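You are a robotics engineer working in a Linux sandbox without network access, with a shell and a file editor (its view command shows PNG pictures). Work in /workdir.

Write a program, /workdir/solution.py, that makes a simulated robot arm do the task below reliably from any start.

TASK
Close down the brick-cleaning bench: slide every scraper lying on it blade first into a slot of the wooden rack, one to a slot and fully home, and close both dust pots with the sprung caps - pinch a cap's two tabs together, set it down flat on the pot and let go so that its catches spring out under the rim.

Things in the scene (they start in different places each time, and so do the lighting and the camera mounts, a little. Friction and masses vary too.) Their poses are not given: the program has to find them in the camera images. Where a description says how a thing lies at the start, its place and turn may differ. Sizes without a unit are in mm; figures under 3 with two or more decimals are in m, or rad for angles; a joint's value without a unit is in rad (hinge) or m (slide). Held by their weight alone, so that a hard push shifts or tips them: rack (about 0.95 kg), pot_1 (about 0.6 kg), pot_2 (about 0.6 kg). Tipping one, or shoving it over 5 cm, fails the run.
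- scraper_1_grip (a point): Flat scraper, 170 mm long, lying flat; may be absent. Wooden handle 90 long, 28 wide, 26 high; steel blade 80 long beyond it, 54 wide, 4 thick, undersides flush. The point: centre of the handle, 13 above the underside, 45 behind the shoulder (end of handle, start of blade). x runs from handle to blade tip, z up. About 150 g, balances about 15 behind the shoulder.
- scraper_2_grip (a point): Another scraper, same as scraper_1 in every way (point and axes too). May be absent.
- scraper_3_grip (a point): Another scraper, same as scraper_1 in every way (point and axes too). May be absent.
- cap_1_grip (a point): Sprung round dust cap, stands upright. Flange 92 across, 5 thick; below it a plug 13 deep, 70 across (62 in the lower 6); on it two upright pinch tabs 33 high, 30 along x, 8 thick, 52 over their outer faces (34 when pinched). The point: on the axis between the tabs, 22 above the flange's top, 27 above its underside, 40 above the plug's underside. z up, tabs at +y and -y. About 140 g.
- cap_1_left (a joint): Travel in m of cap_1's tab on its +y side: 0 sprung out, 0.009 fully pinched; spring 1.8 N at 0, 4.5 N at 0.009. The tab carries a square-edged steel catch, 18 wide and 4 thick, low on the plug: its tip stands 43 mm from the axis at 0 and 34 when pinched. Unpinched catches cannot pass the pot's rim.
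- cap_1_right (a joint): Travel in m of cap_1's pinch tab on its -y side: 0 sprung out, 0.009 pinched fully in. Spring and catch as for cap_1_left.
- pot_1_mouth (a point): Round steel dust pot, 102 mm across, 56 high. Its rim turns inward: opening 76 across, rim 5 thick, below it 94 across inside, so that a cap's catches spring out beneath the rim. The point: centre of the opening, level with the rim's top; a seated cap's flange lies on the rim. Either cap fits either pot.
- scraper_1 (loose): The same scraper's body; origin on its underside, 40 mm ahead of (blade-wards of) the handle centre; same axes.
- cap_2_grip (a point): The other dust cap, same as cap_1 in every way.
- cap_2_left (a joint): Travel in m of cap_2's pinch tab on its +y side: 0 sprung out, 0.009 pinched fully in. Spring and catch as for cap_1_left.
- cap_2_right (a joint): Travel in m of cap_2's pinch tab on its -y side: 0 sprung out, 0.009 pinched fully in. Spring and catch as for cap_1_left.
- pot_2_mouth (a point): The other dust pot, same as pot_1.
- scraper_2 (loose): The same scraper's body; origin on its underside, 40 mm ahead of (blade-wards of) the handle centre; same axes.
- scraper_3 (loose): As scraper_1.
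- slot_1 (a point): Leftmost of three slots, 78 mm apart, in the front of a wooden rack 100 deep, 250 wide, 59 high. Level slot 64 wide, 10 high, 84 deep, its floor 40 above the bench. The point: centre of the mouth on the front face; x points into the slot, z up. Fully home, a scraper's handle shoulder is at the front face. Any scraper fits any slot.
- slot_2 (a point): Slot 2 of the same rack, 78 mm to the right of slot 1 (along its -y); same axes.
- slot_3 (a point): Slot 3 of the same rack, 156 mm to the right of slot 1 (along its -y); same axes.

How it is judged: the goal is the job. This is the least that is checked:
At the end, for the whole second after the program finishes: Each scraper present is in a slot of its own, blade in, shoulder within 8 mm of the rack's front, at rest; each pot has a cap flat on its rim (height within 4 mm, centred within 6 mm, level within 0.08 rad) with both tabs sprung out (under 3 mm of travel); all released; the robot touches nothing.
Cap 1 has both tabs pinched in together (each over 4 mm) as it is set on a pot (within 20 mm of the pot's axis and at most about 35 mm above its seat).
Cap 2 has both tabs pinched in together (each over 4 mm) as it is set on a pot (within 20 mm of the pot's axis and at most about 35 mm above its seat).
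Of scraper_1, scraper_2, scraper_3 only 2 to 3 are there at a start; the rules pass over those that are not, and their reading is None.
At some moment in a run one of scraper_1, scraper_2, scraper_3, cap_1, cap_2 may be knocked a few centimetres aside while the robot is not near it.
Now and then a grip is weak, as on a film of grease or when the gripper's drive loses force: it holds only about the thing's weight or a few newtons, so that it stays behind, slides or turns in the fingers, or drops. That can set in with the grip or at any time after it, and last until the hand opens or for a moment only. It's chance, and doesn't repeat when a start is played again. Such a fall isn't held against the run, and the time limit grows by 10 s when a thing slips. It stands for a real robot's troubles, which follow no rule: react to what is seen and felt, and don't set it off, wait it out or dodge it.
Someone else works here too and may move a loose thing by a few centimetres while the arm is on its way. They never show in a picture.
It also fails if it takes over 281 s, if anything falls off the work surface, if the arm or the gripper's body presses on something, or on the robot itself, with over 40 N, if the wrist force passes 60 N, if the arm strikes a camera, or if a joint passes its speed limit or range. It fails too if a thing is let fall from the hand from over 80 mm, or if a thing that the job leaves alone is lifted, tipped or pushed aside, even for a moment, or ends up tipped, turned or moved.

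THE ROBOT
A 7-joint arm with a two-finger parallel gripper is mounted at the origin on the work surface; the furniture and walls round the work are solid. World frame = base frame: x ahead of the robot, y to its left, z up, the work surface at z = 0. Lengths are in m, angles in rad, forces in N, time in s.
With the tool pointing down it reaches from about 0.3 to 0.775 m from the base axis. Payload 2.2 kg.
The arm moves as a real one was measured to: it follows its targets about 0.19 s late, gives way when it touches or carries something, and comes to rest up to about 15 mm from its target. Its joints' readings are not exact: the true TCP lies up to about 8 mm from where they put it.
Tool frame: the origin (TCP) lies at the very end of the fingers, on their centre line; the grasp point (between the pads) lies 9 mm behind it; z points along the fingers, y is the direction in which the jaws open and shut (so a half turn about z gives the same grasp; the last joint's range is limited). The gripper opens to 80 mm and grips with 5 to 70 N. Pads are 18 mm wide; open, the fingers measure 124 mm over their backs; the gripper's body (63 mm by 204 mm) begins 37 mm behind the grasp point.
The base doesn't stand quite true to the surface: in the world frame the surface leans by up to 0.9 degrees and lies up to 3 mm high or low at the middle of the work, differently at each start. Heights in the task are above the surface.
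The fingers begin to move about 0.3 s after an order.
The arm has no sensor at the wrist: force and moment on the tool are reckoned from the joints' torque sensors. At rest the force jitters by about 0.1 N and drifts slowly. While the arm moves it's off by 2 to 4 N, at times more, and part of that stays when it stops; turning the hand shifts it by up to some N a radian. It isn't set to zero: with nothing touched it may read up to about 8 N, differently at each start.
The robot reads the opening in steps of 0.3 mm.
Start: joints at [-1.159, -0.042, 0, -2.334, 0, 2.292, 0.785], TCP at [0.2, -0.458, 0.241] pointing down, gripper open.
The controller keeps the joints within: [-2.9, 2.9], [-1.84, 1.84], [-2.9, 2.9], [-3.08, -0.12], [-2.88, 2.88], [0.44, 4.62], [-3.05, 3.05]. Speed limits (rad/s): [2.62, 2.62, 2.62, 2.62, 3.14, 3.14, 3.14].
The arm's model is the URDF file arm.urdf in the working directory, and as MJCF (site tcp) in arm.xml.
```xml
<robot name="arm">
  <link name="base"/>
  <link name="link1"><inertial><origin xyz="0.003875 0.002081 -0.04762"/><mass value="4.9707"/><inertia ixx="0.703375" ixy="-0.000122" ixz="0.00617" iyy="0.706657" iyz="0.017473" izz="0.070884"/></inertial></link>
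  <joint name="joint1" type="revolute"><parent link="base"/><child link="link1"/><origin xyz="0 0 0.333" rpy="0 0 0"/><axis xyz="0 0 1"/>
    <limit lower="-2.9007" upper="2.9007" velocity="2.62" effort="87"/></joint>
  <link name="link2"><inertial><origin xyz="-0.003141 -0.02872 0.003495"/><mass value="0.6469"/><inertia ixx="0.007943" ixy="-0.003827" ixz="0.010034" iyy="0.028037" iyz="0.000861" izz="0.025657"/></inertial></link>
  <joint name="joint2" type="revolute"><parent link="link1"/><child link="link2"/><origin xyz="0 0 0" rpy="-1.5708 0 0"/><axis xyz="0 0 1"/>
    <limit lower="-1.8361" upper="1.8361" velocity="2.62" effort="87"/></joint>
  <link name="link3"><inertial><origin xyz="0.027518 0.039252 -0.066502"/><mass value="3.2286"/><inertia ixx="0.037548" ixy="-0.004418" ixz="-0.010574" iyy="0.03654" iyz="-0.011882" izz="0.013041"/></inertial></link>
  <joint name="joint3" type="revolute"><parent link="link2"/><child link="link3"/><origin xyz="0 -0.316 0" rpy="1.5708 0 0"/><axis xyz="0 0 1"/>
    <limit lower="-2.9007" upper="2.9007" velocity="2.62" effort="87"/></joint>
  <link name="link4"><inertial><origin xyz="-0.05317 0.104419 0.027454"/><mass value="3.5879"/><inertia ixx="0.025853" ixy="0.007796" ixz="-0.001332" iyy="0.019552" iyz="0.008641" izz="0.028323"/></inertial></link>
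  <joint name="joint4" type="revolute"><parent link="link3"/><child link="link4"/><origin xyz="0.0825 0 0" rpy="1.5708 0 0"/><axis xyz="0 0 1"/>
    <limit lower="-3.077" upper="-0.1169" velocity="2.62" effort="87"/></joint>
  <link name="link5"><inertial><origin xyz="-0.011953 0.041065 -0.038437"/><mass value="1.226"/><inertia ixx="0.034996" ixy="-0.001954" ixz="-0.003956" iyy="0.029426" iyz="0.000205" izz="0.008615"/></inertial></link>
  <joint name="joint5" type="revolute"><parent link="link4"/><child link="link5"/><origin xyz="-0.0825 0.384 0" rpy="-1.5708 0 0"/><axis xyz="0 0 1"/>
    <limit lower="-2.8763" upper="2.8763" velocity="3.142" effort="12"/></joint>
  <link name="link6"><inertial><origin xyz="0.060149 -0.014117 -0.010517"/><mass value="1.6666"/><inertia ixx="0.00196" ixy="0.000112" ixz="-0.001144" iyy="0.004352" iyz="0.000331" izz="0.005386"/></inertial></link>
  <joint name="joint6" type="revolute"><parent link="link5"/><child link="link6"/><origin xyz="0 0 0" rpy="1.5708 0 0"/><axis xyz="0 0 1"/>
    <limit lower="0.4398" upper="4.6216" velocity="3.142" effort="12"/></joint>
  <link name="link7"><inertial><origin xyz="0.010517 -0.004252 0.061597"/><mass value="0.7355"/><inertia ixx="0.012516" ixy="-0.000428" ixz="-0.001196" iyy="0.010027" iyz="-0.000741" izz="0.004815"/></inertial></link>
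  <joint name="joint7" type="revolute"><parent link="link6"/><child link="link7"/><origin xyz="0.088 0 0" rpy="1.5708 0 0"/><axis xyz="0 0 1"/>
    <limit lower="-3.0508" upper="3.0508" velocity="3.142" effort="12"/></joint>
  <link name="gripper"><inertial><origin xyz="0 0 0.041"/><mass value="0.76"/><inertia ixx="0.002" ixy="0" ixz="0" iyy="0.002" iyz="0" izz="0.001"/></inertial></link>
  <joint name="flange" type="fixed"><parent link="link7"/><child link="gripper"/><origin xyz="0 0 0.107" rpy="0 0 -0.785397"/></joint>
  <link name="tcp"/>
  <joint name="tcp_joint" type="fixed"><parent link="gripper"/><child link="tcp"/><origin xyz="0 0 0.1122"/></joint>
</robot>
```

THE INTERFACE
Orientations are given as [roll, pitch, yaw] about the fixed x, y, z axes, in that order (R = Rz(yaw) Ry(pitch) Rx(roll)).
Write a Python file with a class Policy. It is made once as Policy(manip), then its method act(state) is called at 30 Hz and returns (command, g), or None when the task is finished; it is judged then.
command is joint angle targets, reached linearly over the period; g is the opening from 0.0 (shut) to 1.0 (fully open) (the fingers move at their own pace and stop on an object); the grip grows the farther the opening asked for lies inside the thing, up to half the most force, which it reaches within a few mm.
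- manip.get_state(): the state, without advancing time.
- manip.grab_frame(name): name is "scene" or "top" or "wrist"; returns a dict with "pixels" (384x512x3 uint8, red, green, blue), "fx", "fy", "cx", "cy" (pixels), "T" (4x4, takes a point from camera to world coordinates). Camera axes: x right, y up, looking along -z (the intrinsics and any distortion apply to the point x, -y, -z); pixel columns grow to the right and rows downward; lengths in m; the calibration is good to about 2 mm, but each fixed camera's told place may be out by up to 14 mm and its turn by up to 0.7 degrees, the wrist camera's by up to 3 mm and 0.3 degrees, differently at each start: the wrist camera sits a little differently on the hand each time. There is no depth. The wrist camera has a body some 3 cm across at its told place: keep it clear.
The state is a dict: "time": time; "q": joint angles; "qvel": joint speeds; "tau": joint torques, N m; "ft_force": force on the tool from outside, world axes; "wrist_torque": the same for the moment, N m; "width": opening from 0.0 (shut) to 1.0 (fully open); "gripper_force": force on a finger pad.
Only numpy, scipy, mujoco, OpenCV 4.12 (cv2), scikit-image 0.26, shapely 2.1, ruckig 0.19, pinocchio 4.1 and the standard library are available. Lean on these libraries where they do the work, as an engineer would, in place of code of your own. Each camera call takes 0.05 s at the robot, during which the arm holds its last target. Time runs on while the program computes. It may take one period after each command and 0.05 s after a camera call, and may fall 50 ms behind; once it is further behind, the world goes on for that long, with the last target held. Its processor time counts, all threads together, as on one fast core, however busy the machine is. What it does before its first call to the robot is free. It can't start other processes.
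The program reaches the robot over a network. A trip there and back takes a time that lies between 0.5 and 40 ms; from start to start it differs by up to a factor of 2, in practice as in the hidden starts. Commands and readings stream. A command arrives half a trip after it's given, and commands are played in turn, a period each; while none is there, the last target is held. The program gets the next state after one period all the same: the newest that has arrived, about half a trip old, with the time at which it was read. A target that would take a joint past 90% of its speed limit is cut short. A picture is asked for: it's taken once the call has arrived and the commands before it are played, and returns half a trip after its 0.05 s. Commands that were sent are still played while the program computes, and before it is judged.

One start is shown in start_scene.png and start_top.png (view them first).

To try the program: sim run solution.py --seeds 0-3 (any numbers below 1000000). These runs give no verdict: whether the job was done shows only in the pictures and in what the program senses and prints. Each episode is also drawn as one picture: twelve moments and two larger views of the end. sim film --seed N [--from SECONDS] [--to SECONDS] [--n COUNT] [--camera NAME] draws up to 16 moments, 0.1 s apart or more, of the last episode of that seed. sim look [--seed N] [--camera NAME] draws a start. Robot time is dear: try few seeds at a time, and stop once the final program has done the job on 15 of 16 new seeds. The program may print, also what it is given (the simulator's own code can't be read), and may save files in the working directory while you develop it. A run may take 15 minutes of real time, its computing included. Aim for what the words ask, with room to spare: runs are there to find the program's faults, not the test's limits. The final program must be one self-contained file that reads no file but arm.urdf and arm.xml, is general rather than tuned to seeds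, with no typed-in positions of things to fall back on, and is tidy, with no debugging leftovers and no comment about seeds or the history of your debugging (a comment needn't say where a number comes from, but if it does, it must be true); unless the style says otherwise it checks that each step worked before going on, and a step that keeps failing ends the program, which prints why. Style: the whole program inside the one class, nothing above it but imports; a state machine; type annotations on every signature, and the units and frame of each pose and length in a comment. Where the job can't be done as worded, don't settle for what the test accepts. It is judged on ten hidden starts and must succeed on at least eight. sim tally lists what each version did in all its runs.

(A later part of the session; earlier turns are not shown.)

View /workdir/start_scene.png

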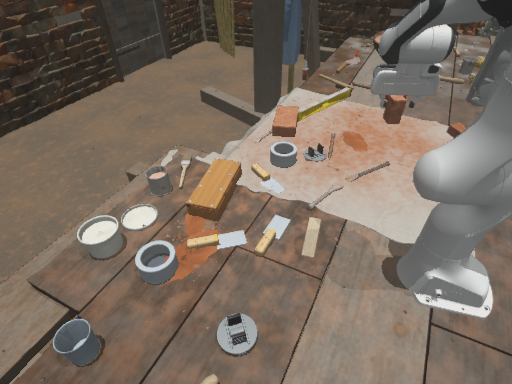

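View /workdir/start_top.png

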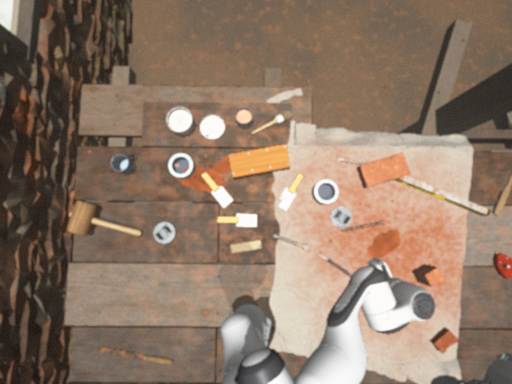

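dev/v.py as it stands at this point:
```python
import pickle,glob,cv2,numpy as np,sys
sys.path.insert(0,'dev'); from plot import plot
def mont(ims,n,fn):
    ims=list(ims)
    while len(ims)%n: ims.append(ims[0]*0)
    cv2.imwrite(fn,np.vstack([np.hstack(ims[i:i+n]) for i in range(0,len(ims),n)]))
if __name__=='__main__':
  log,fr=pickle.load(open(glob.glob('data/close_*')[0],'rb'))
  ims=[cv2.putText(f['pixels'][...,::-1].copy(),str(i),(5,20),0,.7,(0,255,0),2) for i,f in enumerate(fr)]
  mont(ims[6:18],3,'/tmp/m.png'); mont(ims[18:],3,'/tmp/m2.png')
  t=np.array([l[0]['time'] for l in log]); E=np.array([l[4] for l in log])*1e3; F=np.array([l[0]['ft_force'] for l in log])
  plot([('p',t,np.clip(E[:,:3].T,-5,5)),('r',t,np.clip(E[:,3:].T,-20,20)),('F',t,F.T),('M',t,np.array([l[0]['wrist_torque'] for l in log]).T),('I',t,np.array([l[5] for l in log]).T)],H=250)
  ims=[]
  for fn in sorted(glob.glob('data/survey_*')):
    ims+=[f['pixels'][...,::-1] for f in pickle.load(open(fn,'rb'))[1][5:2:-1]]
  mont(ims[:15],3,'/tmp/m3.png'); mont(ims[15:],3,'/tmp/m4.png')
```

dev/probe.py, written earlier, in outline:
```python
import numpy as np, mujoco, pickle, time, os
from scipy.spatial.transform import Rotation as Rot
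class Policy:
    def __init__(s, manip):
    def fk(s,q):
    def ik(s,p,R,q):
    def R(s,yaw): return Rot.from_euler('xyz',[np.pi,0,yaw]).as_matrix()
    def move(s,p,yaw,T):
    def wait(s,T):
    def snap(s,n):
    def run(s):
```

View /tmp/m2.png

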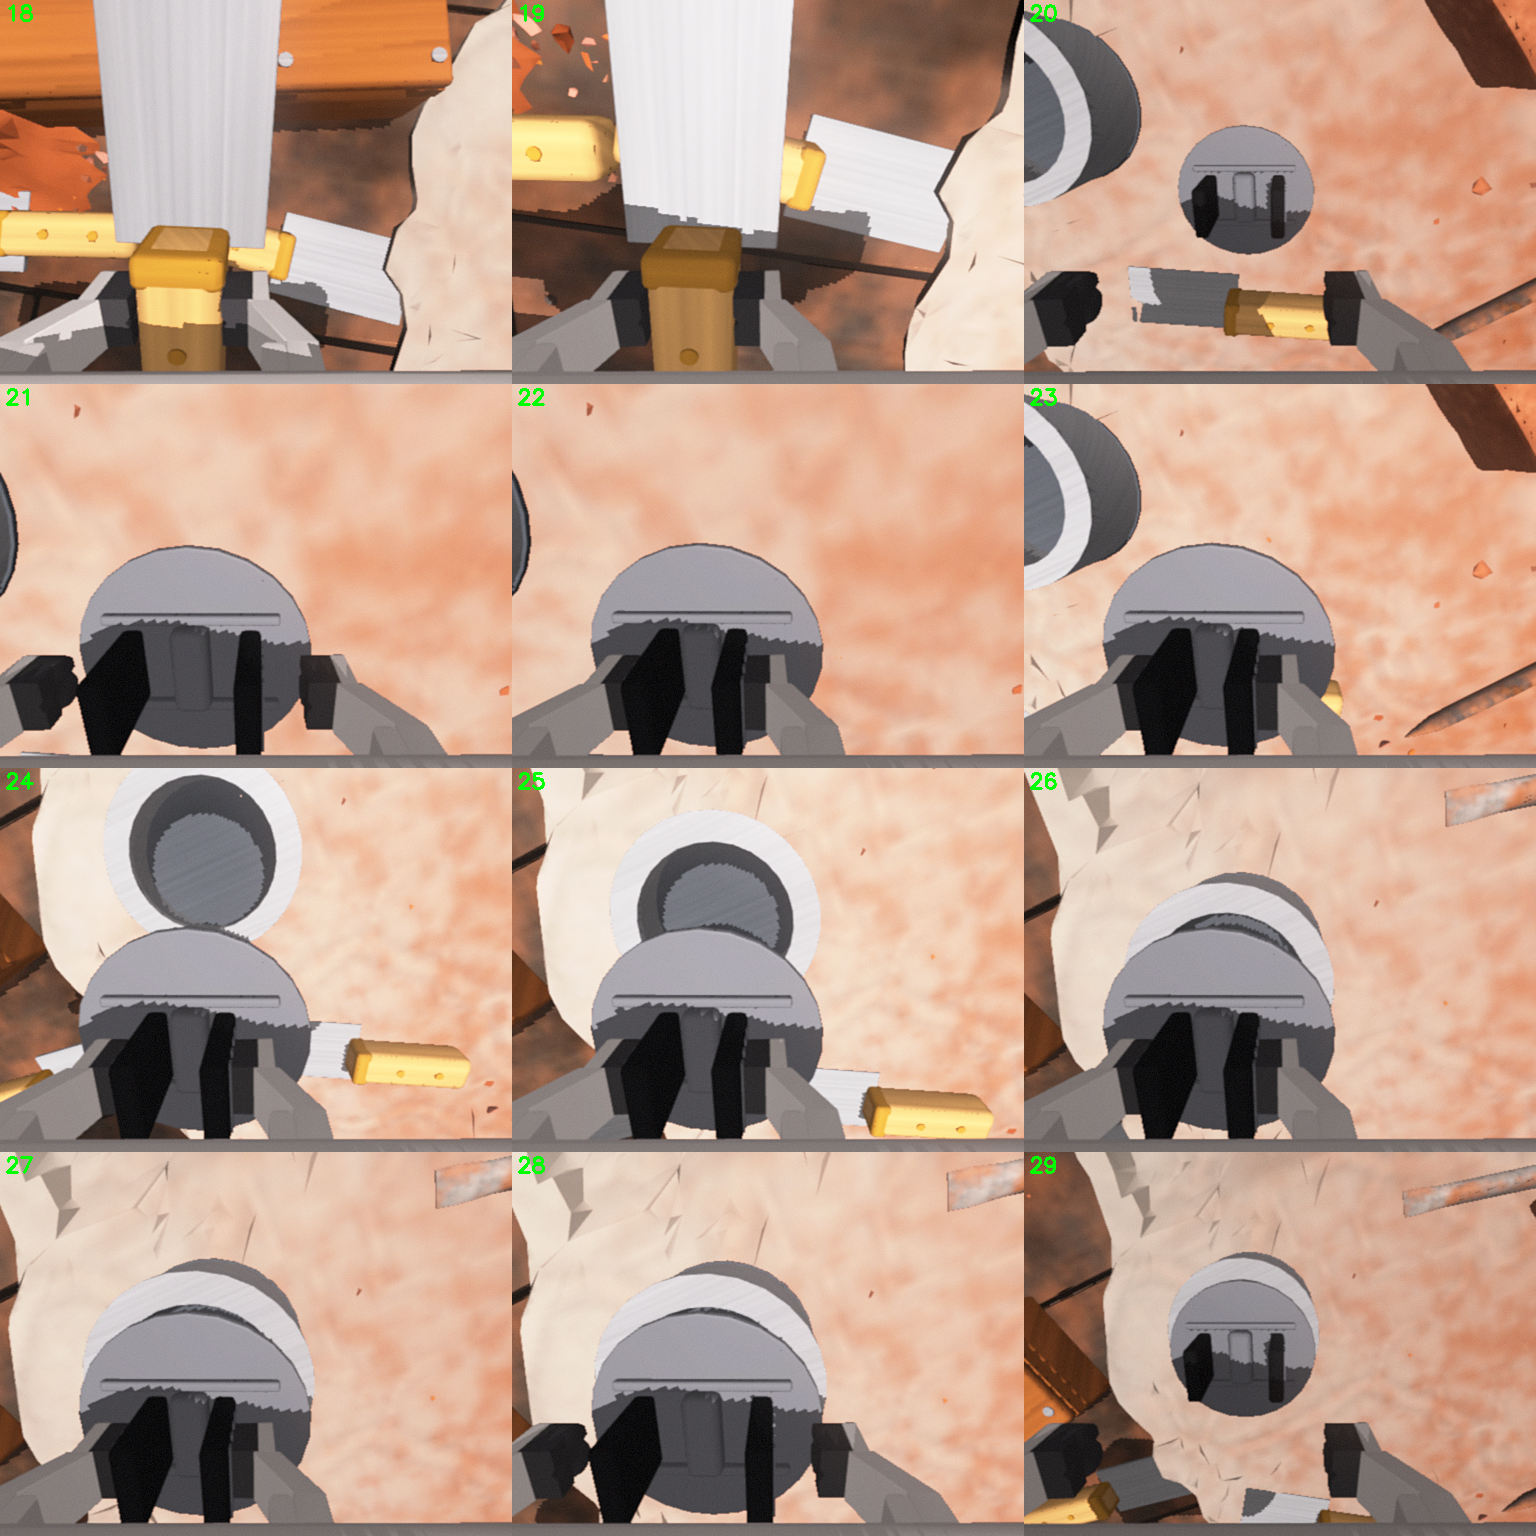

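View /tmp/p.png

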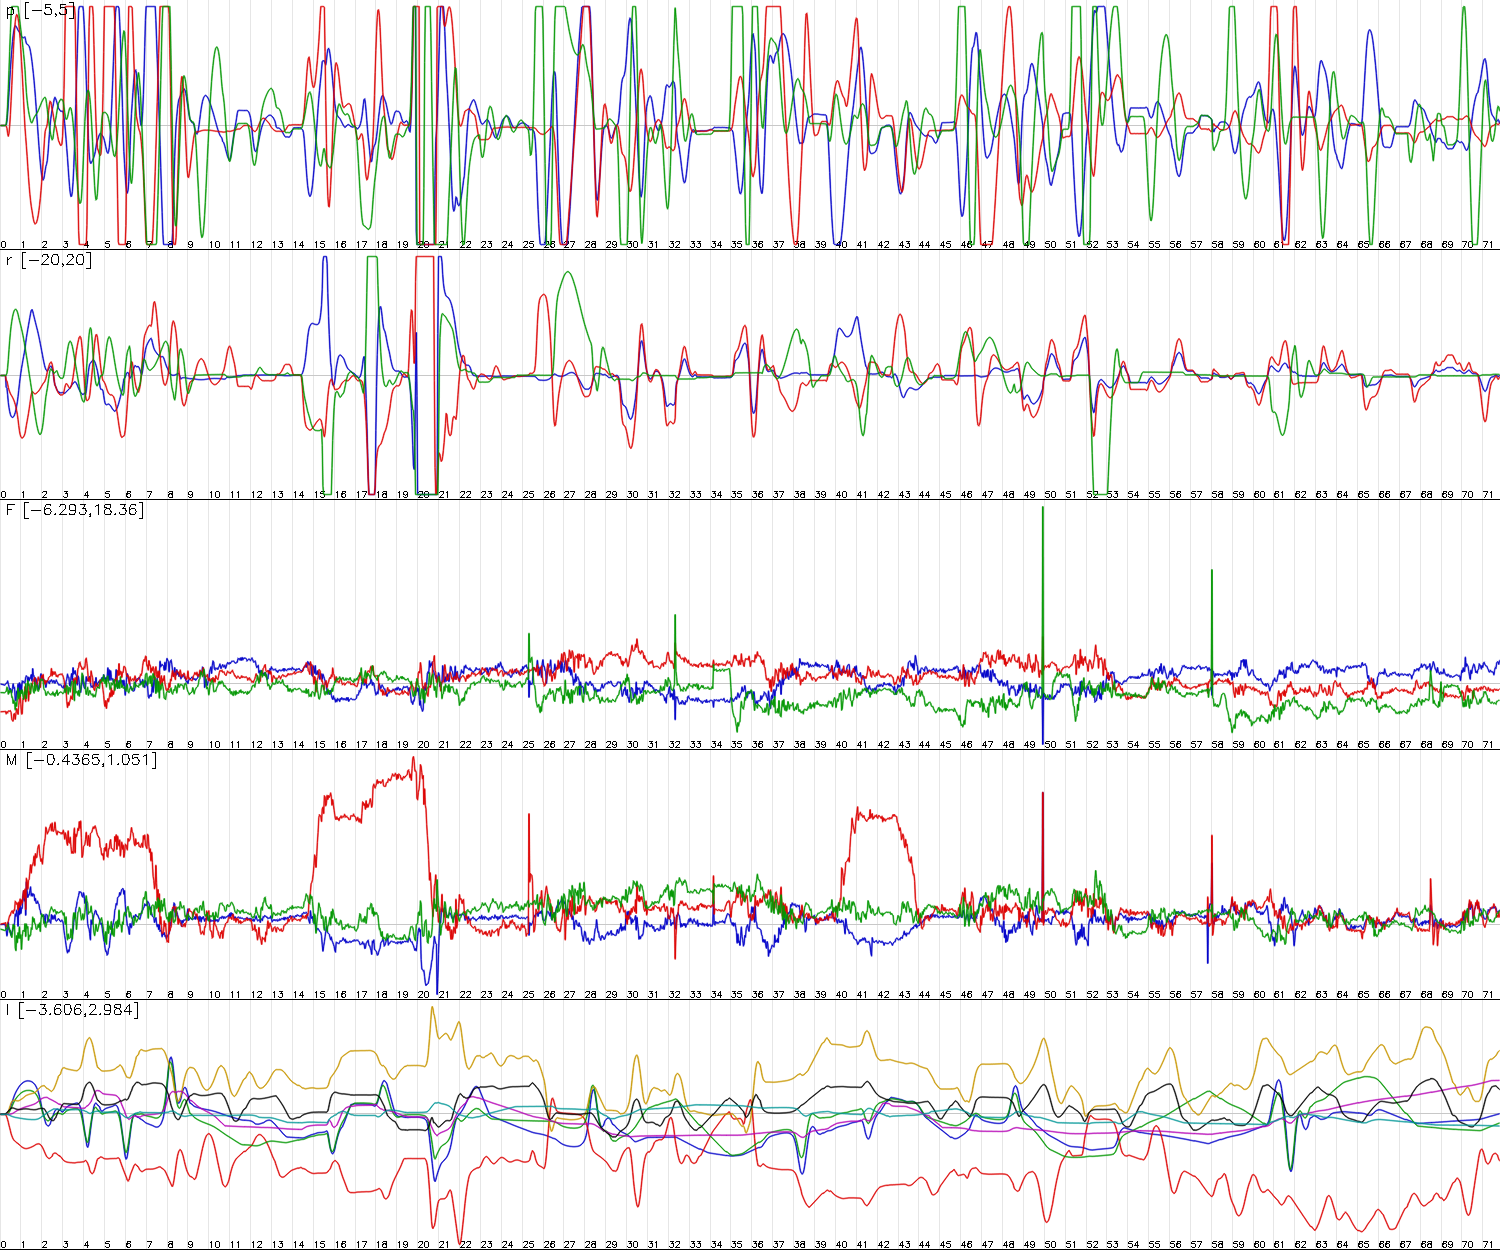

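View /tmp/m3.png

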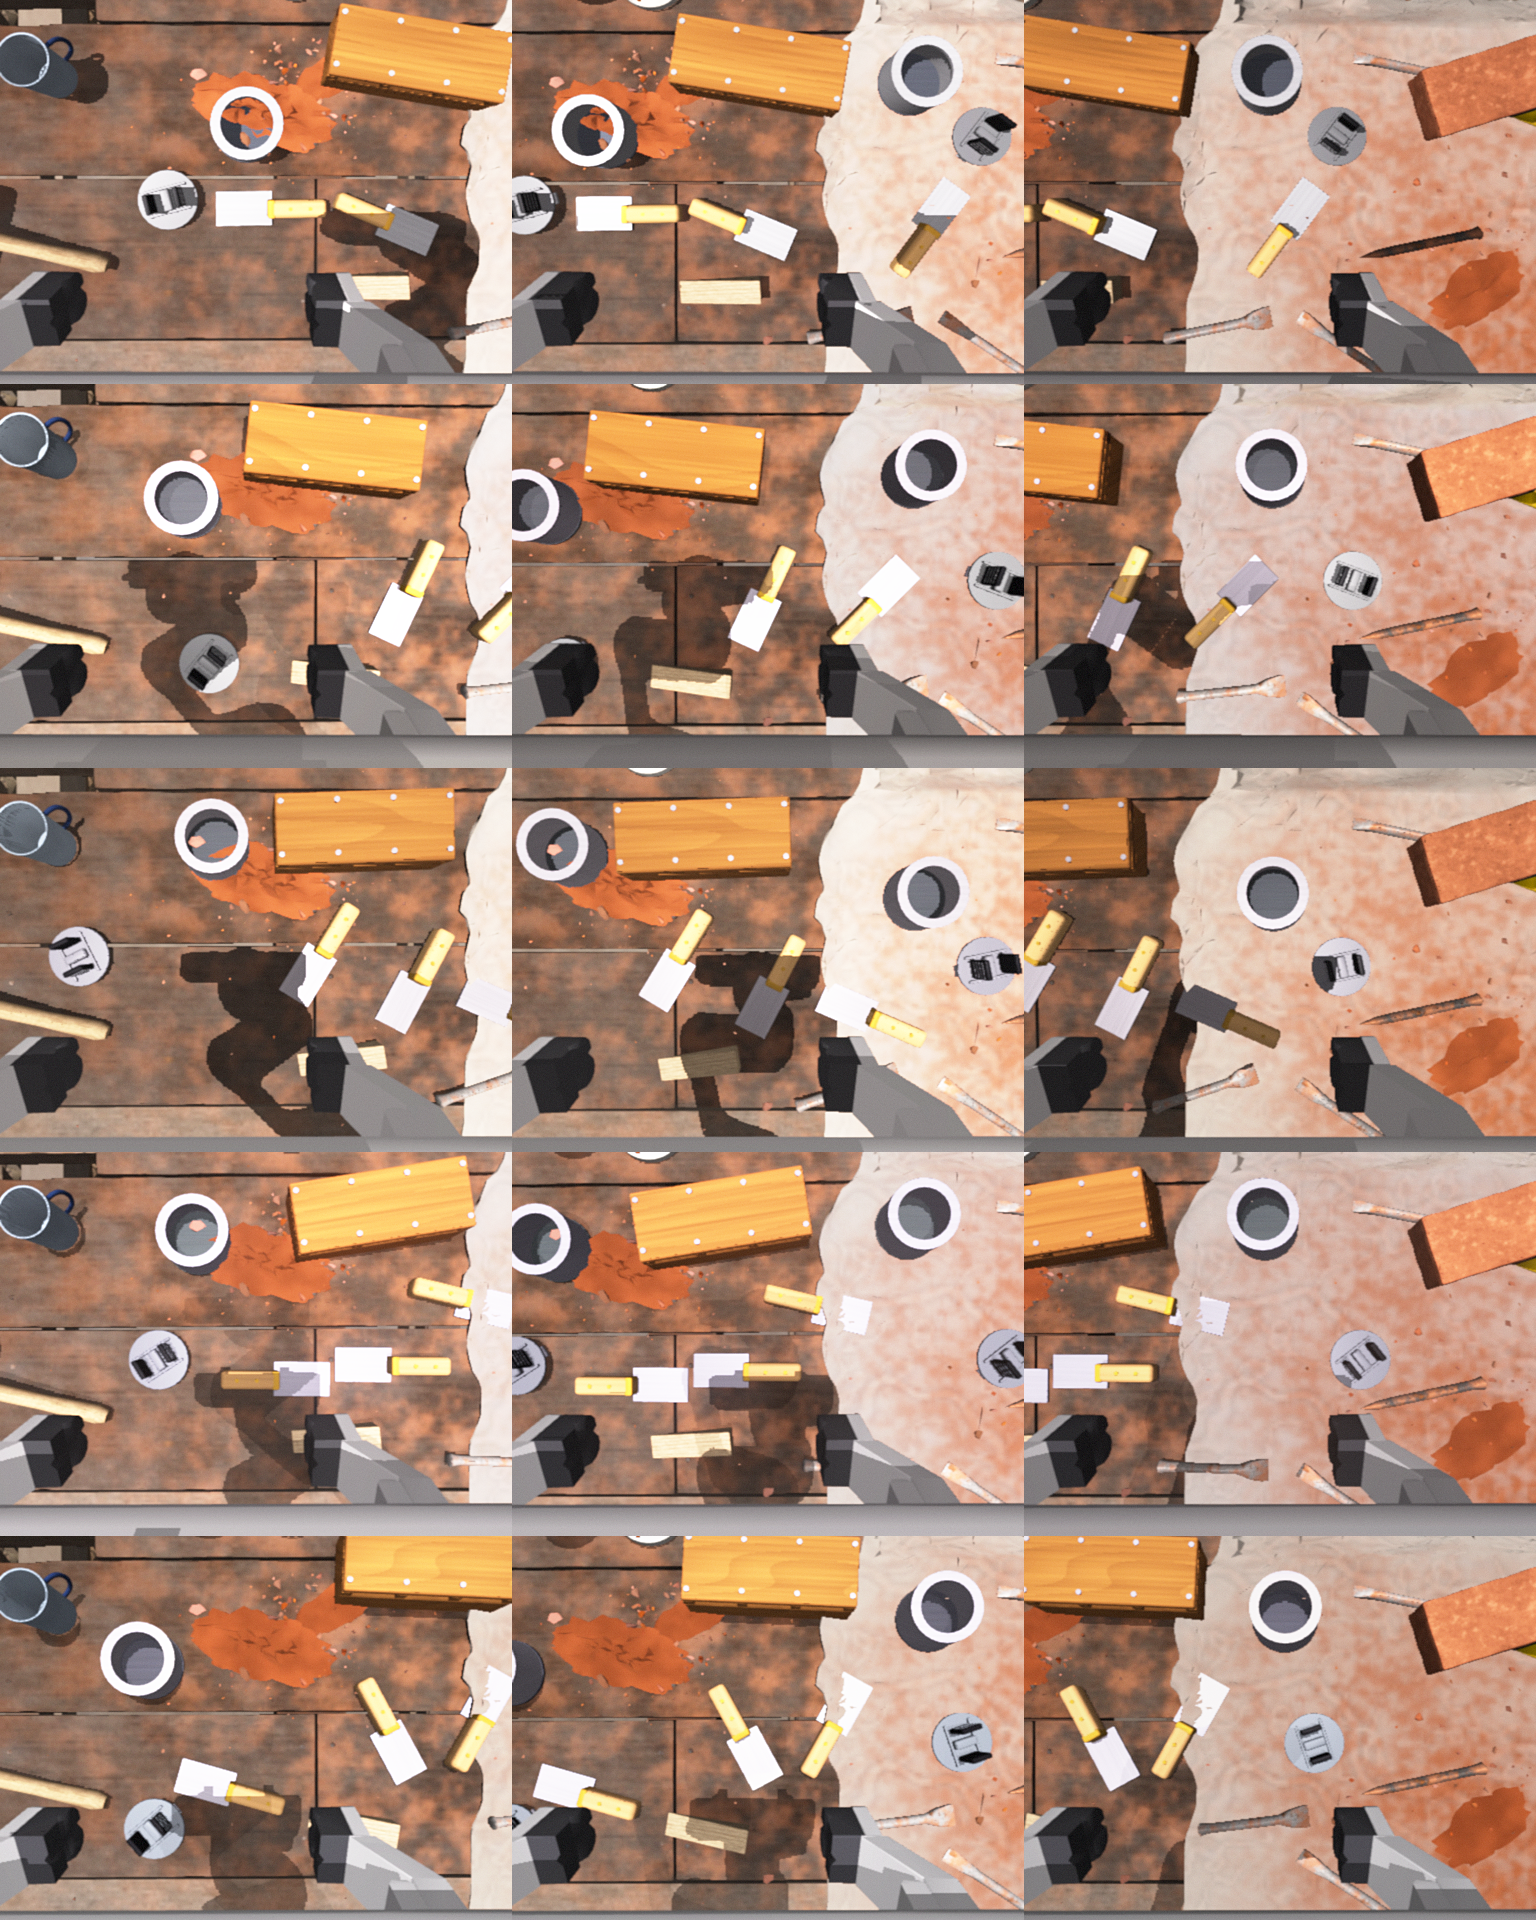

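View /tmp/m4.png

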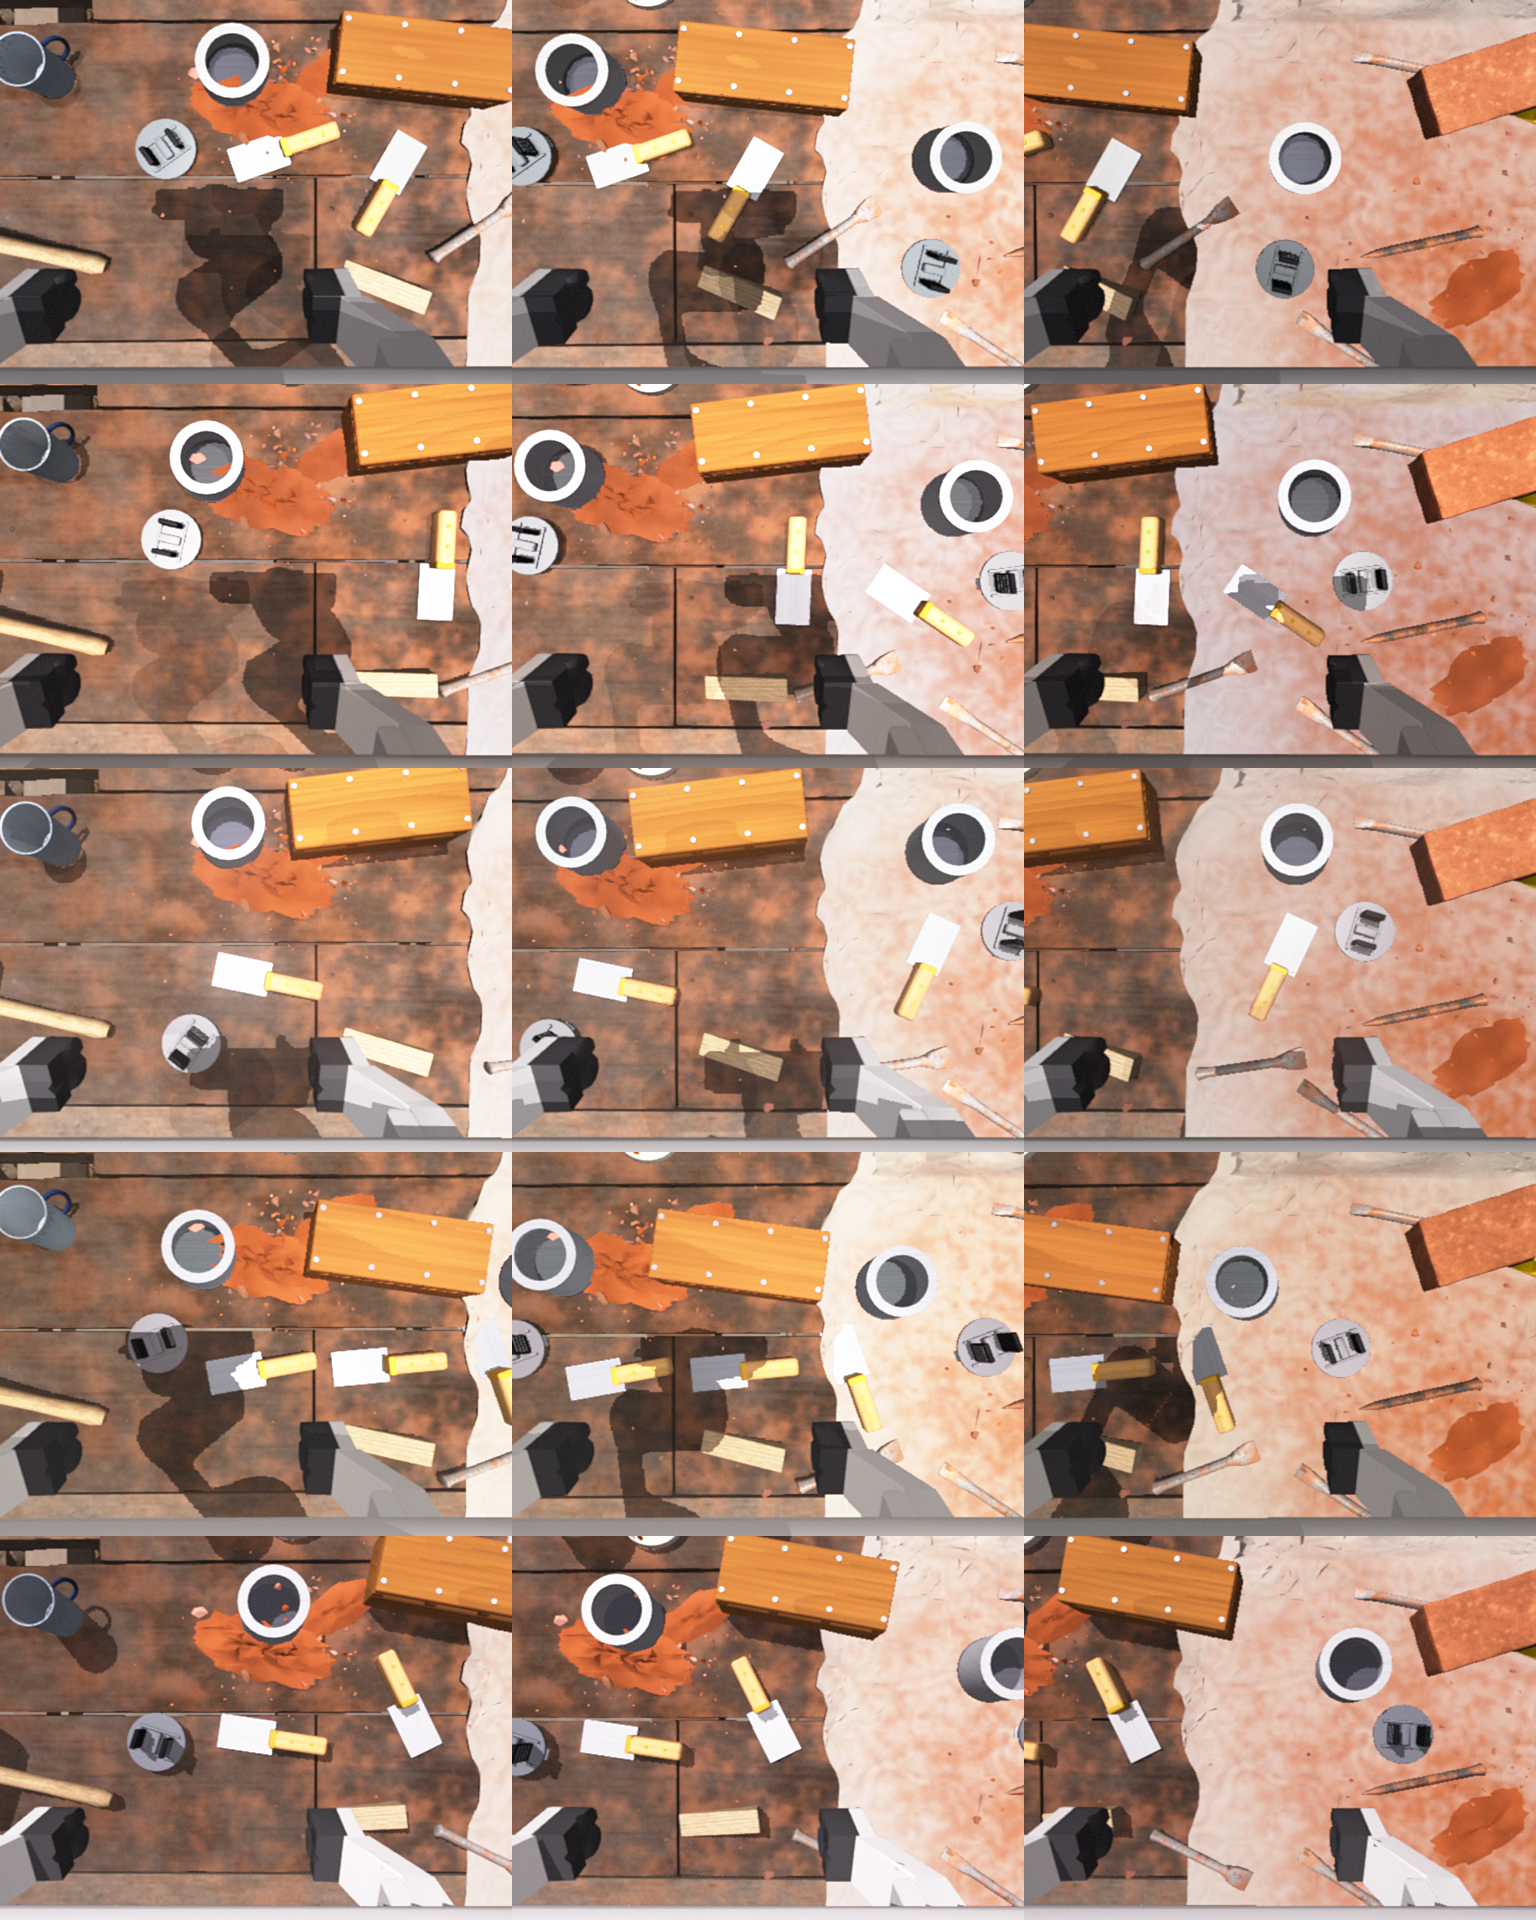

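```bash
cd /workdir; cat > dev/v2.py <<'EOF'
import pickle,glob,cv2,numpy as np,sys
sys.path.insert(0,'dev'); from v import mont; from probe import Policy
from scipy.optimize import least_squares
from scipy.spatial.transform import Rotation as Rot
np.set_printoptions(precision=4,suppress=True,linewidth=200)
P=Policy(None); ims=[]
for fn in sorted(glob.glob('data/survey_*')):
    fr=pickle.load(open(fn,'rb'))[1]; f=fr[4]
    p,R=P.fk(f['st']['q']); T=np.eye(4);T[:3,:3]=R;T[:3,3]=p; C=np.linalg.inv(T)@f['T']
    print(np.array([f[k] for k in('fx','cx','cy')]).round(1),C[:3,3],Rot.from_matrix(C[:3,:3]).as_euler('xyz'))
    im=cv2.GaussianBlur(f['pixels'].astype(np.float32),(0,0),.8); h=cv2.cvtColor(im/255,cv2.COLOR_RGB2HSV)
    warm=(im[...,0]-im[...,2])/(im.sum(2)+15)
    ims+=[cv2.applyColorMap(np.clip(x*255,0,255).astype(np.uint8),cv2.COLORMAP_TURBO) for x in (h[...,0]/60*(h[...,0]<90),h[...,1],(warm+.04)/.16)]
mont(ims[3:6]+ims[9:12]+ims[18:21]+ims[24:30],3,'/tmp/m.png')
# screws
fr=pickle.load(open(glob.glob('data/close_*')[0],'rb'))[1]
def proj(f,p,k=1):
    c=(p-f['T'][:3,3])@f['T'][:3,:3]; return np.c_[f['cx']+k*f['fx']*c[:,0]/-c[:,2],f['cy']+k*f['fy']*c[:,1]/c[:,2]]
S=np.array([[x,y,0] for x in(.01,.09) for y in(-.117,-.039,.039,.117)])
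def W(x,S): return Rot.from_euler('xyz',x[3:6]).apply(S)+x[:3]
x0=np.array([.6385,.0285,.06,0,0,.19]); obs={}
for i in [4,6,7,8,9,10,11,17,18]:
    f=fr[i]; im=f['pixels'].astype(float); m=(im[...,2]/(im[...,0]+1)>.7).astype(np.uint8)
    n,l,st,c=cv2.connectedComponentsWithStats(m); c=c[(st[:,4]>8)&(st[:,4]<500)&(st[:,1]>0)&(st[:,0]+st[:,2]<512)]
    uv=proj(f,W(x0,S)); D=np.linalg.norm(uv[:,None]-c,axis=2); k=D.min(1)<(25 if i>4 else 7); obs[i]=(k,c[D.argmin(1)[k]])
def res(z): return np.concatenate([(proj(fr[i],W(z,np.array([[x,y,0] for x in(.05-z[6],.05+z[6]) for y in(-z[7],-z[8],z[8],z[7])]))[k])-c).ravel() for i,(k,c) in obs.items()])
r=least_squares(res,np.r_[x0,.04,.117,.039],loss='soft_l1'); print(r.x,r.fun.std()); z=r.x
for i,(k,c) in obs.items():
    r=least_squares(lambda x:np.r_[(proj(fr[i],W(x,np.array([[x,y,0] for x in(.05-z[6],.05+z[6]) for y in(-z[7],-z[8],z[8],z[7])]))[k])-c).ravel(),(x[3:5]-z[3:5])/.01],z[:6]); print(i,k.sum(),r.x,r.fun.std().round(2))
EOF
python dev/v2.py
```

View /tmp/m.png

```text
[302.3 254.  185.4] [ 0.0674  0.0216 -0.0922] [2.8223 0.0008 1.5701]
[302.3 254.  185.4] [ 0.0675  0.0216 -0.0923] [2.8226 0.001  1.57  ]
[302.3 254.  185.4] [ 0.0674  0.0216 -0.0921] [2.8223 0.0008 1.5701]
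[302.3 254.  185.4] [ 0.0674  0.0216 -0.0922] [2.8223 0.0008 1.5702]
[302.3 254.  185.4] [ 0.0674  0.0216 -0.0922] [2.8223 0.0009 1.5701]
[302.3 254.  185.4] [ 0.0674  0.0216 -0.0921] [2.8223 0.0008 1.5701]
[302.3 254.  185.4] [ 0.0675  0.0216 -0.0923] [2.8226 0.001  1.57  ]
[302.3 254.  185.4] [ 0.0674  0.0216 -0.0922] [2.8223 0.0008 1.5701]
[302.3 254.  185.4] [ 0.0675  0.0216 -0.0923] [2.8226 0.0009 1.57  ]
[302.3 254.  185.4] [ 0.0675  0.0216 -0.0923] [2.8226 0.001  1.5699]
[ 0.6364  0.0264  0.06   -0.0158  0.0032  0.1887  0.0367  0.1177  0.0395] 1.8686887718201086
4 8 [ 0.6383  0.0263  0.0601 -0.0149  0.0033  0.1832] 0.1
6 8 [ 0.6369  0.0242  0.0601 -0.0144  0.0035  0.1862] 0.16
7 8 [ 0.6365  0.0256  0.0605 -0.0115  0.0034  0.1885] 0.22
8 3 [ 0.6362  0.0268  0.0602 -0.0164  0.0032  0.1908] 0.04
9 8 [ 0.637   0.0279  0.0604 -0.0125  0.0044  0.1888] 0.22
10 8 [ 0.6365  0.0279  0.0569 -0.0162 -0.0004  0.1866] 1.0
11 4 [ 0.6359  0.0261  0.0603 -0.0165  0.0044  0.19  ] 0.12
17 5 [ 0.6365  0.0258  0.0606 -0.0132  0.0033  0.1888] 0.11
18 1 [ 0.6375  0.0287  0.0595 -0.0158  0.0032  0.189 ] 0.0
```

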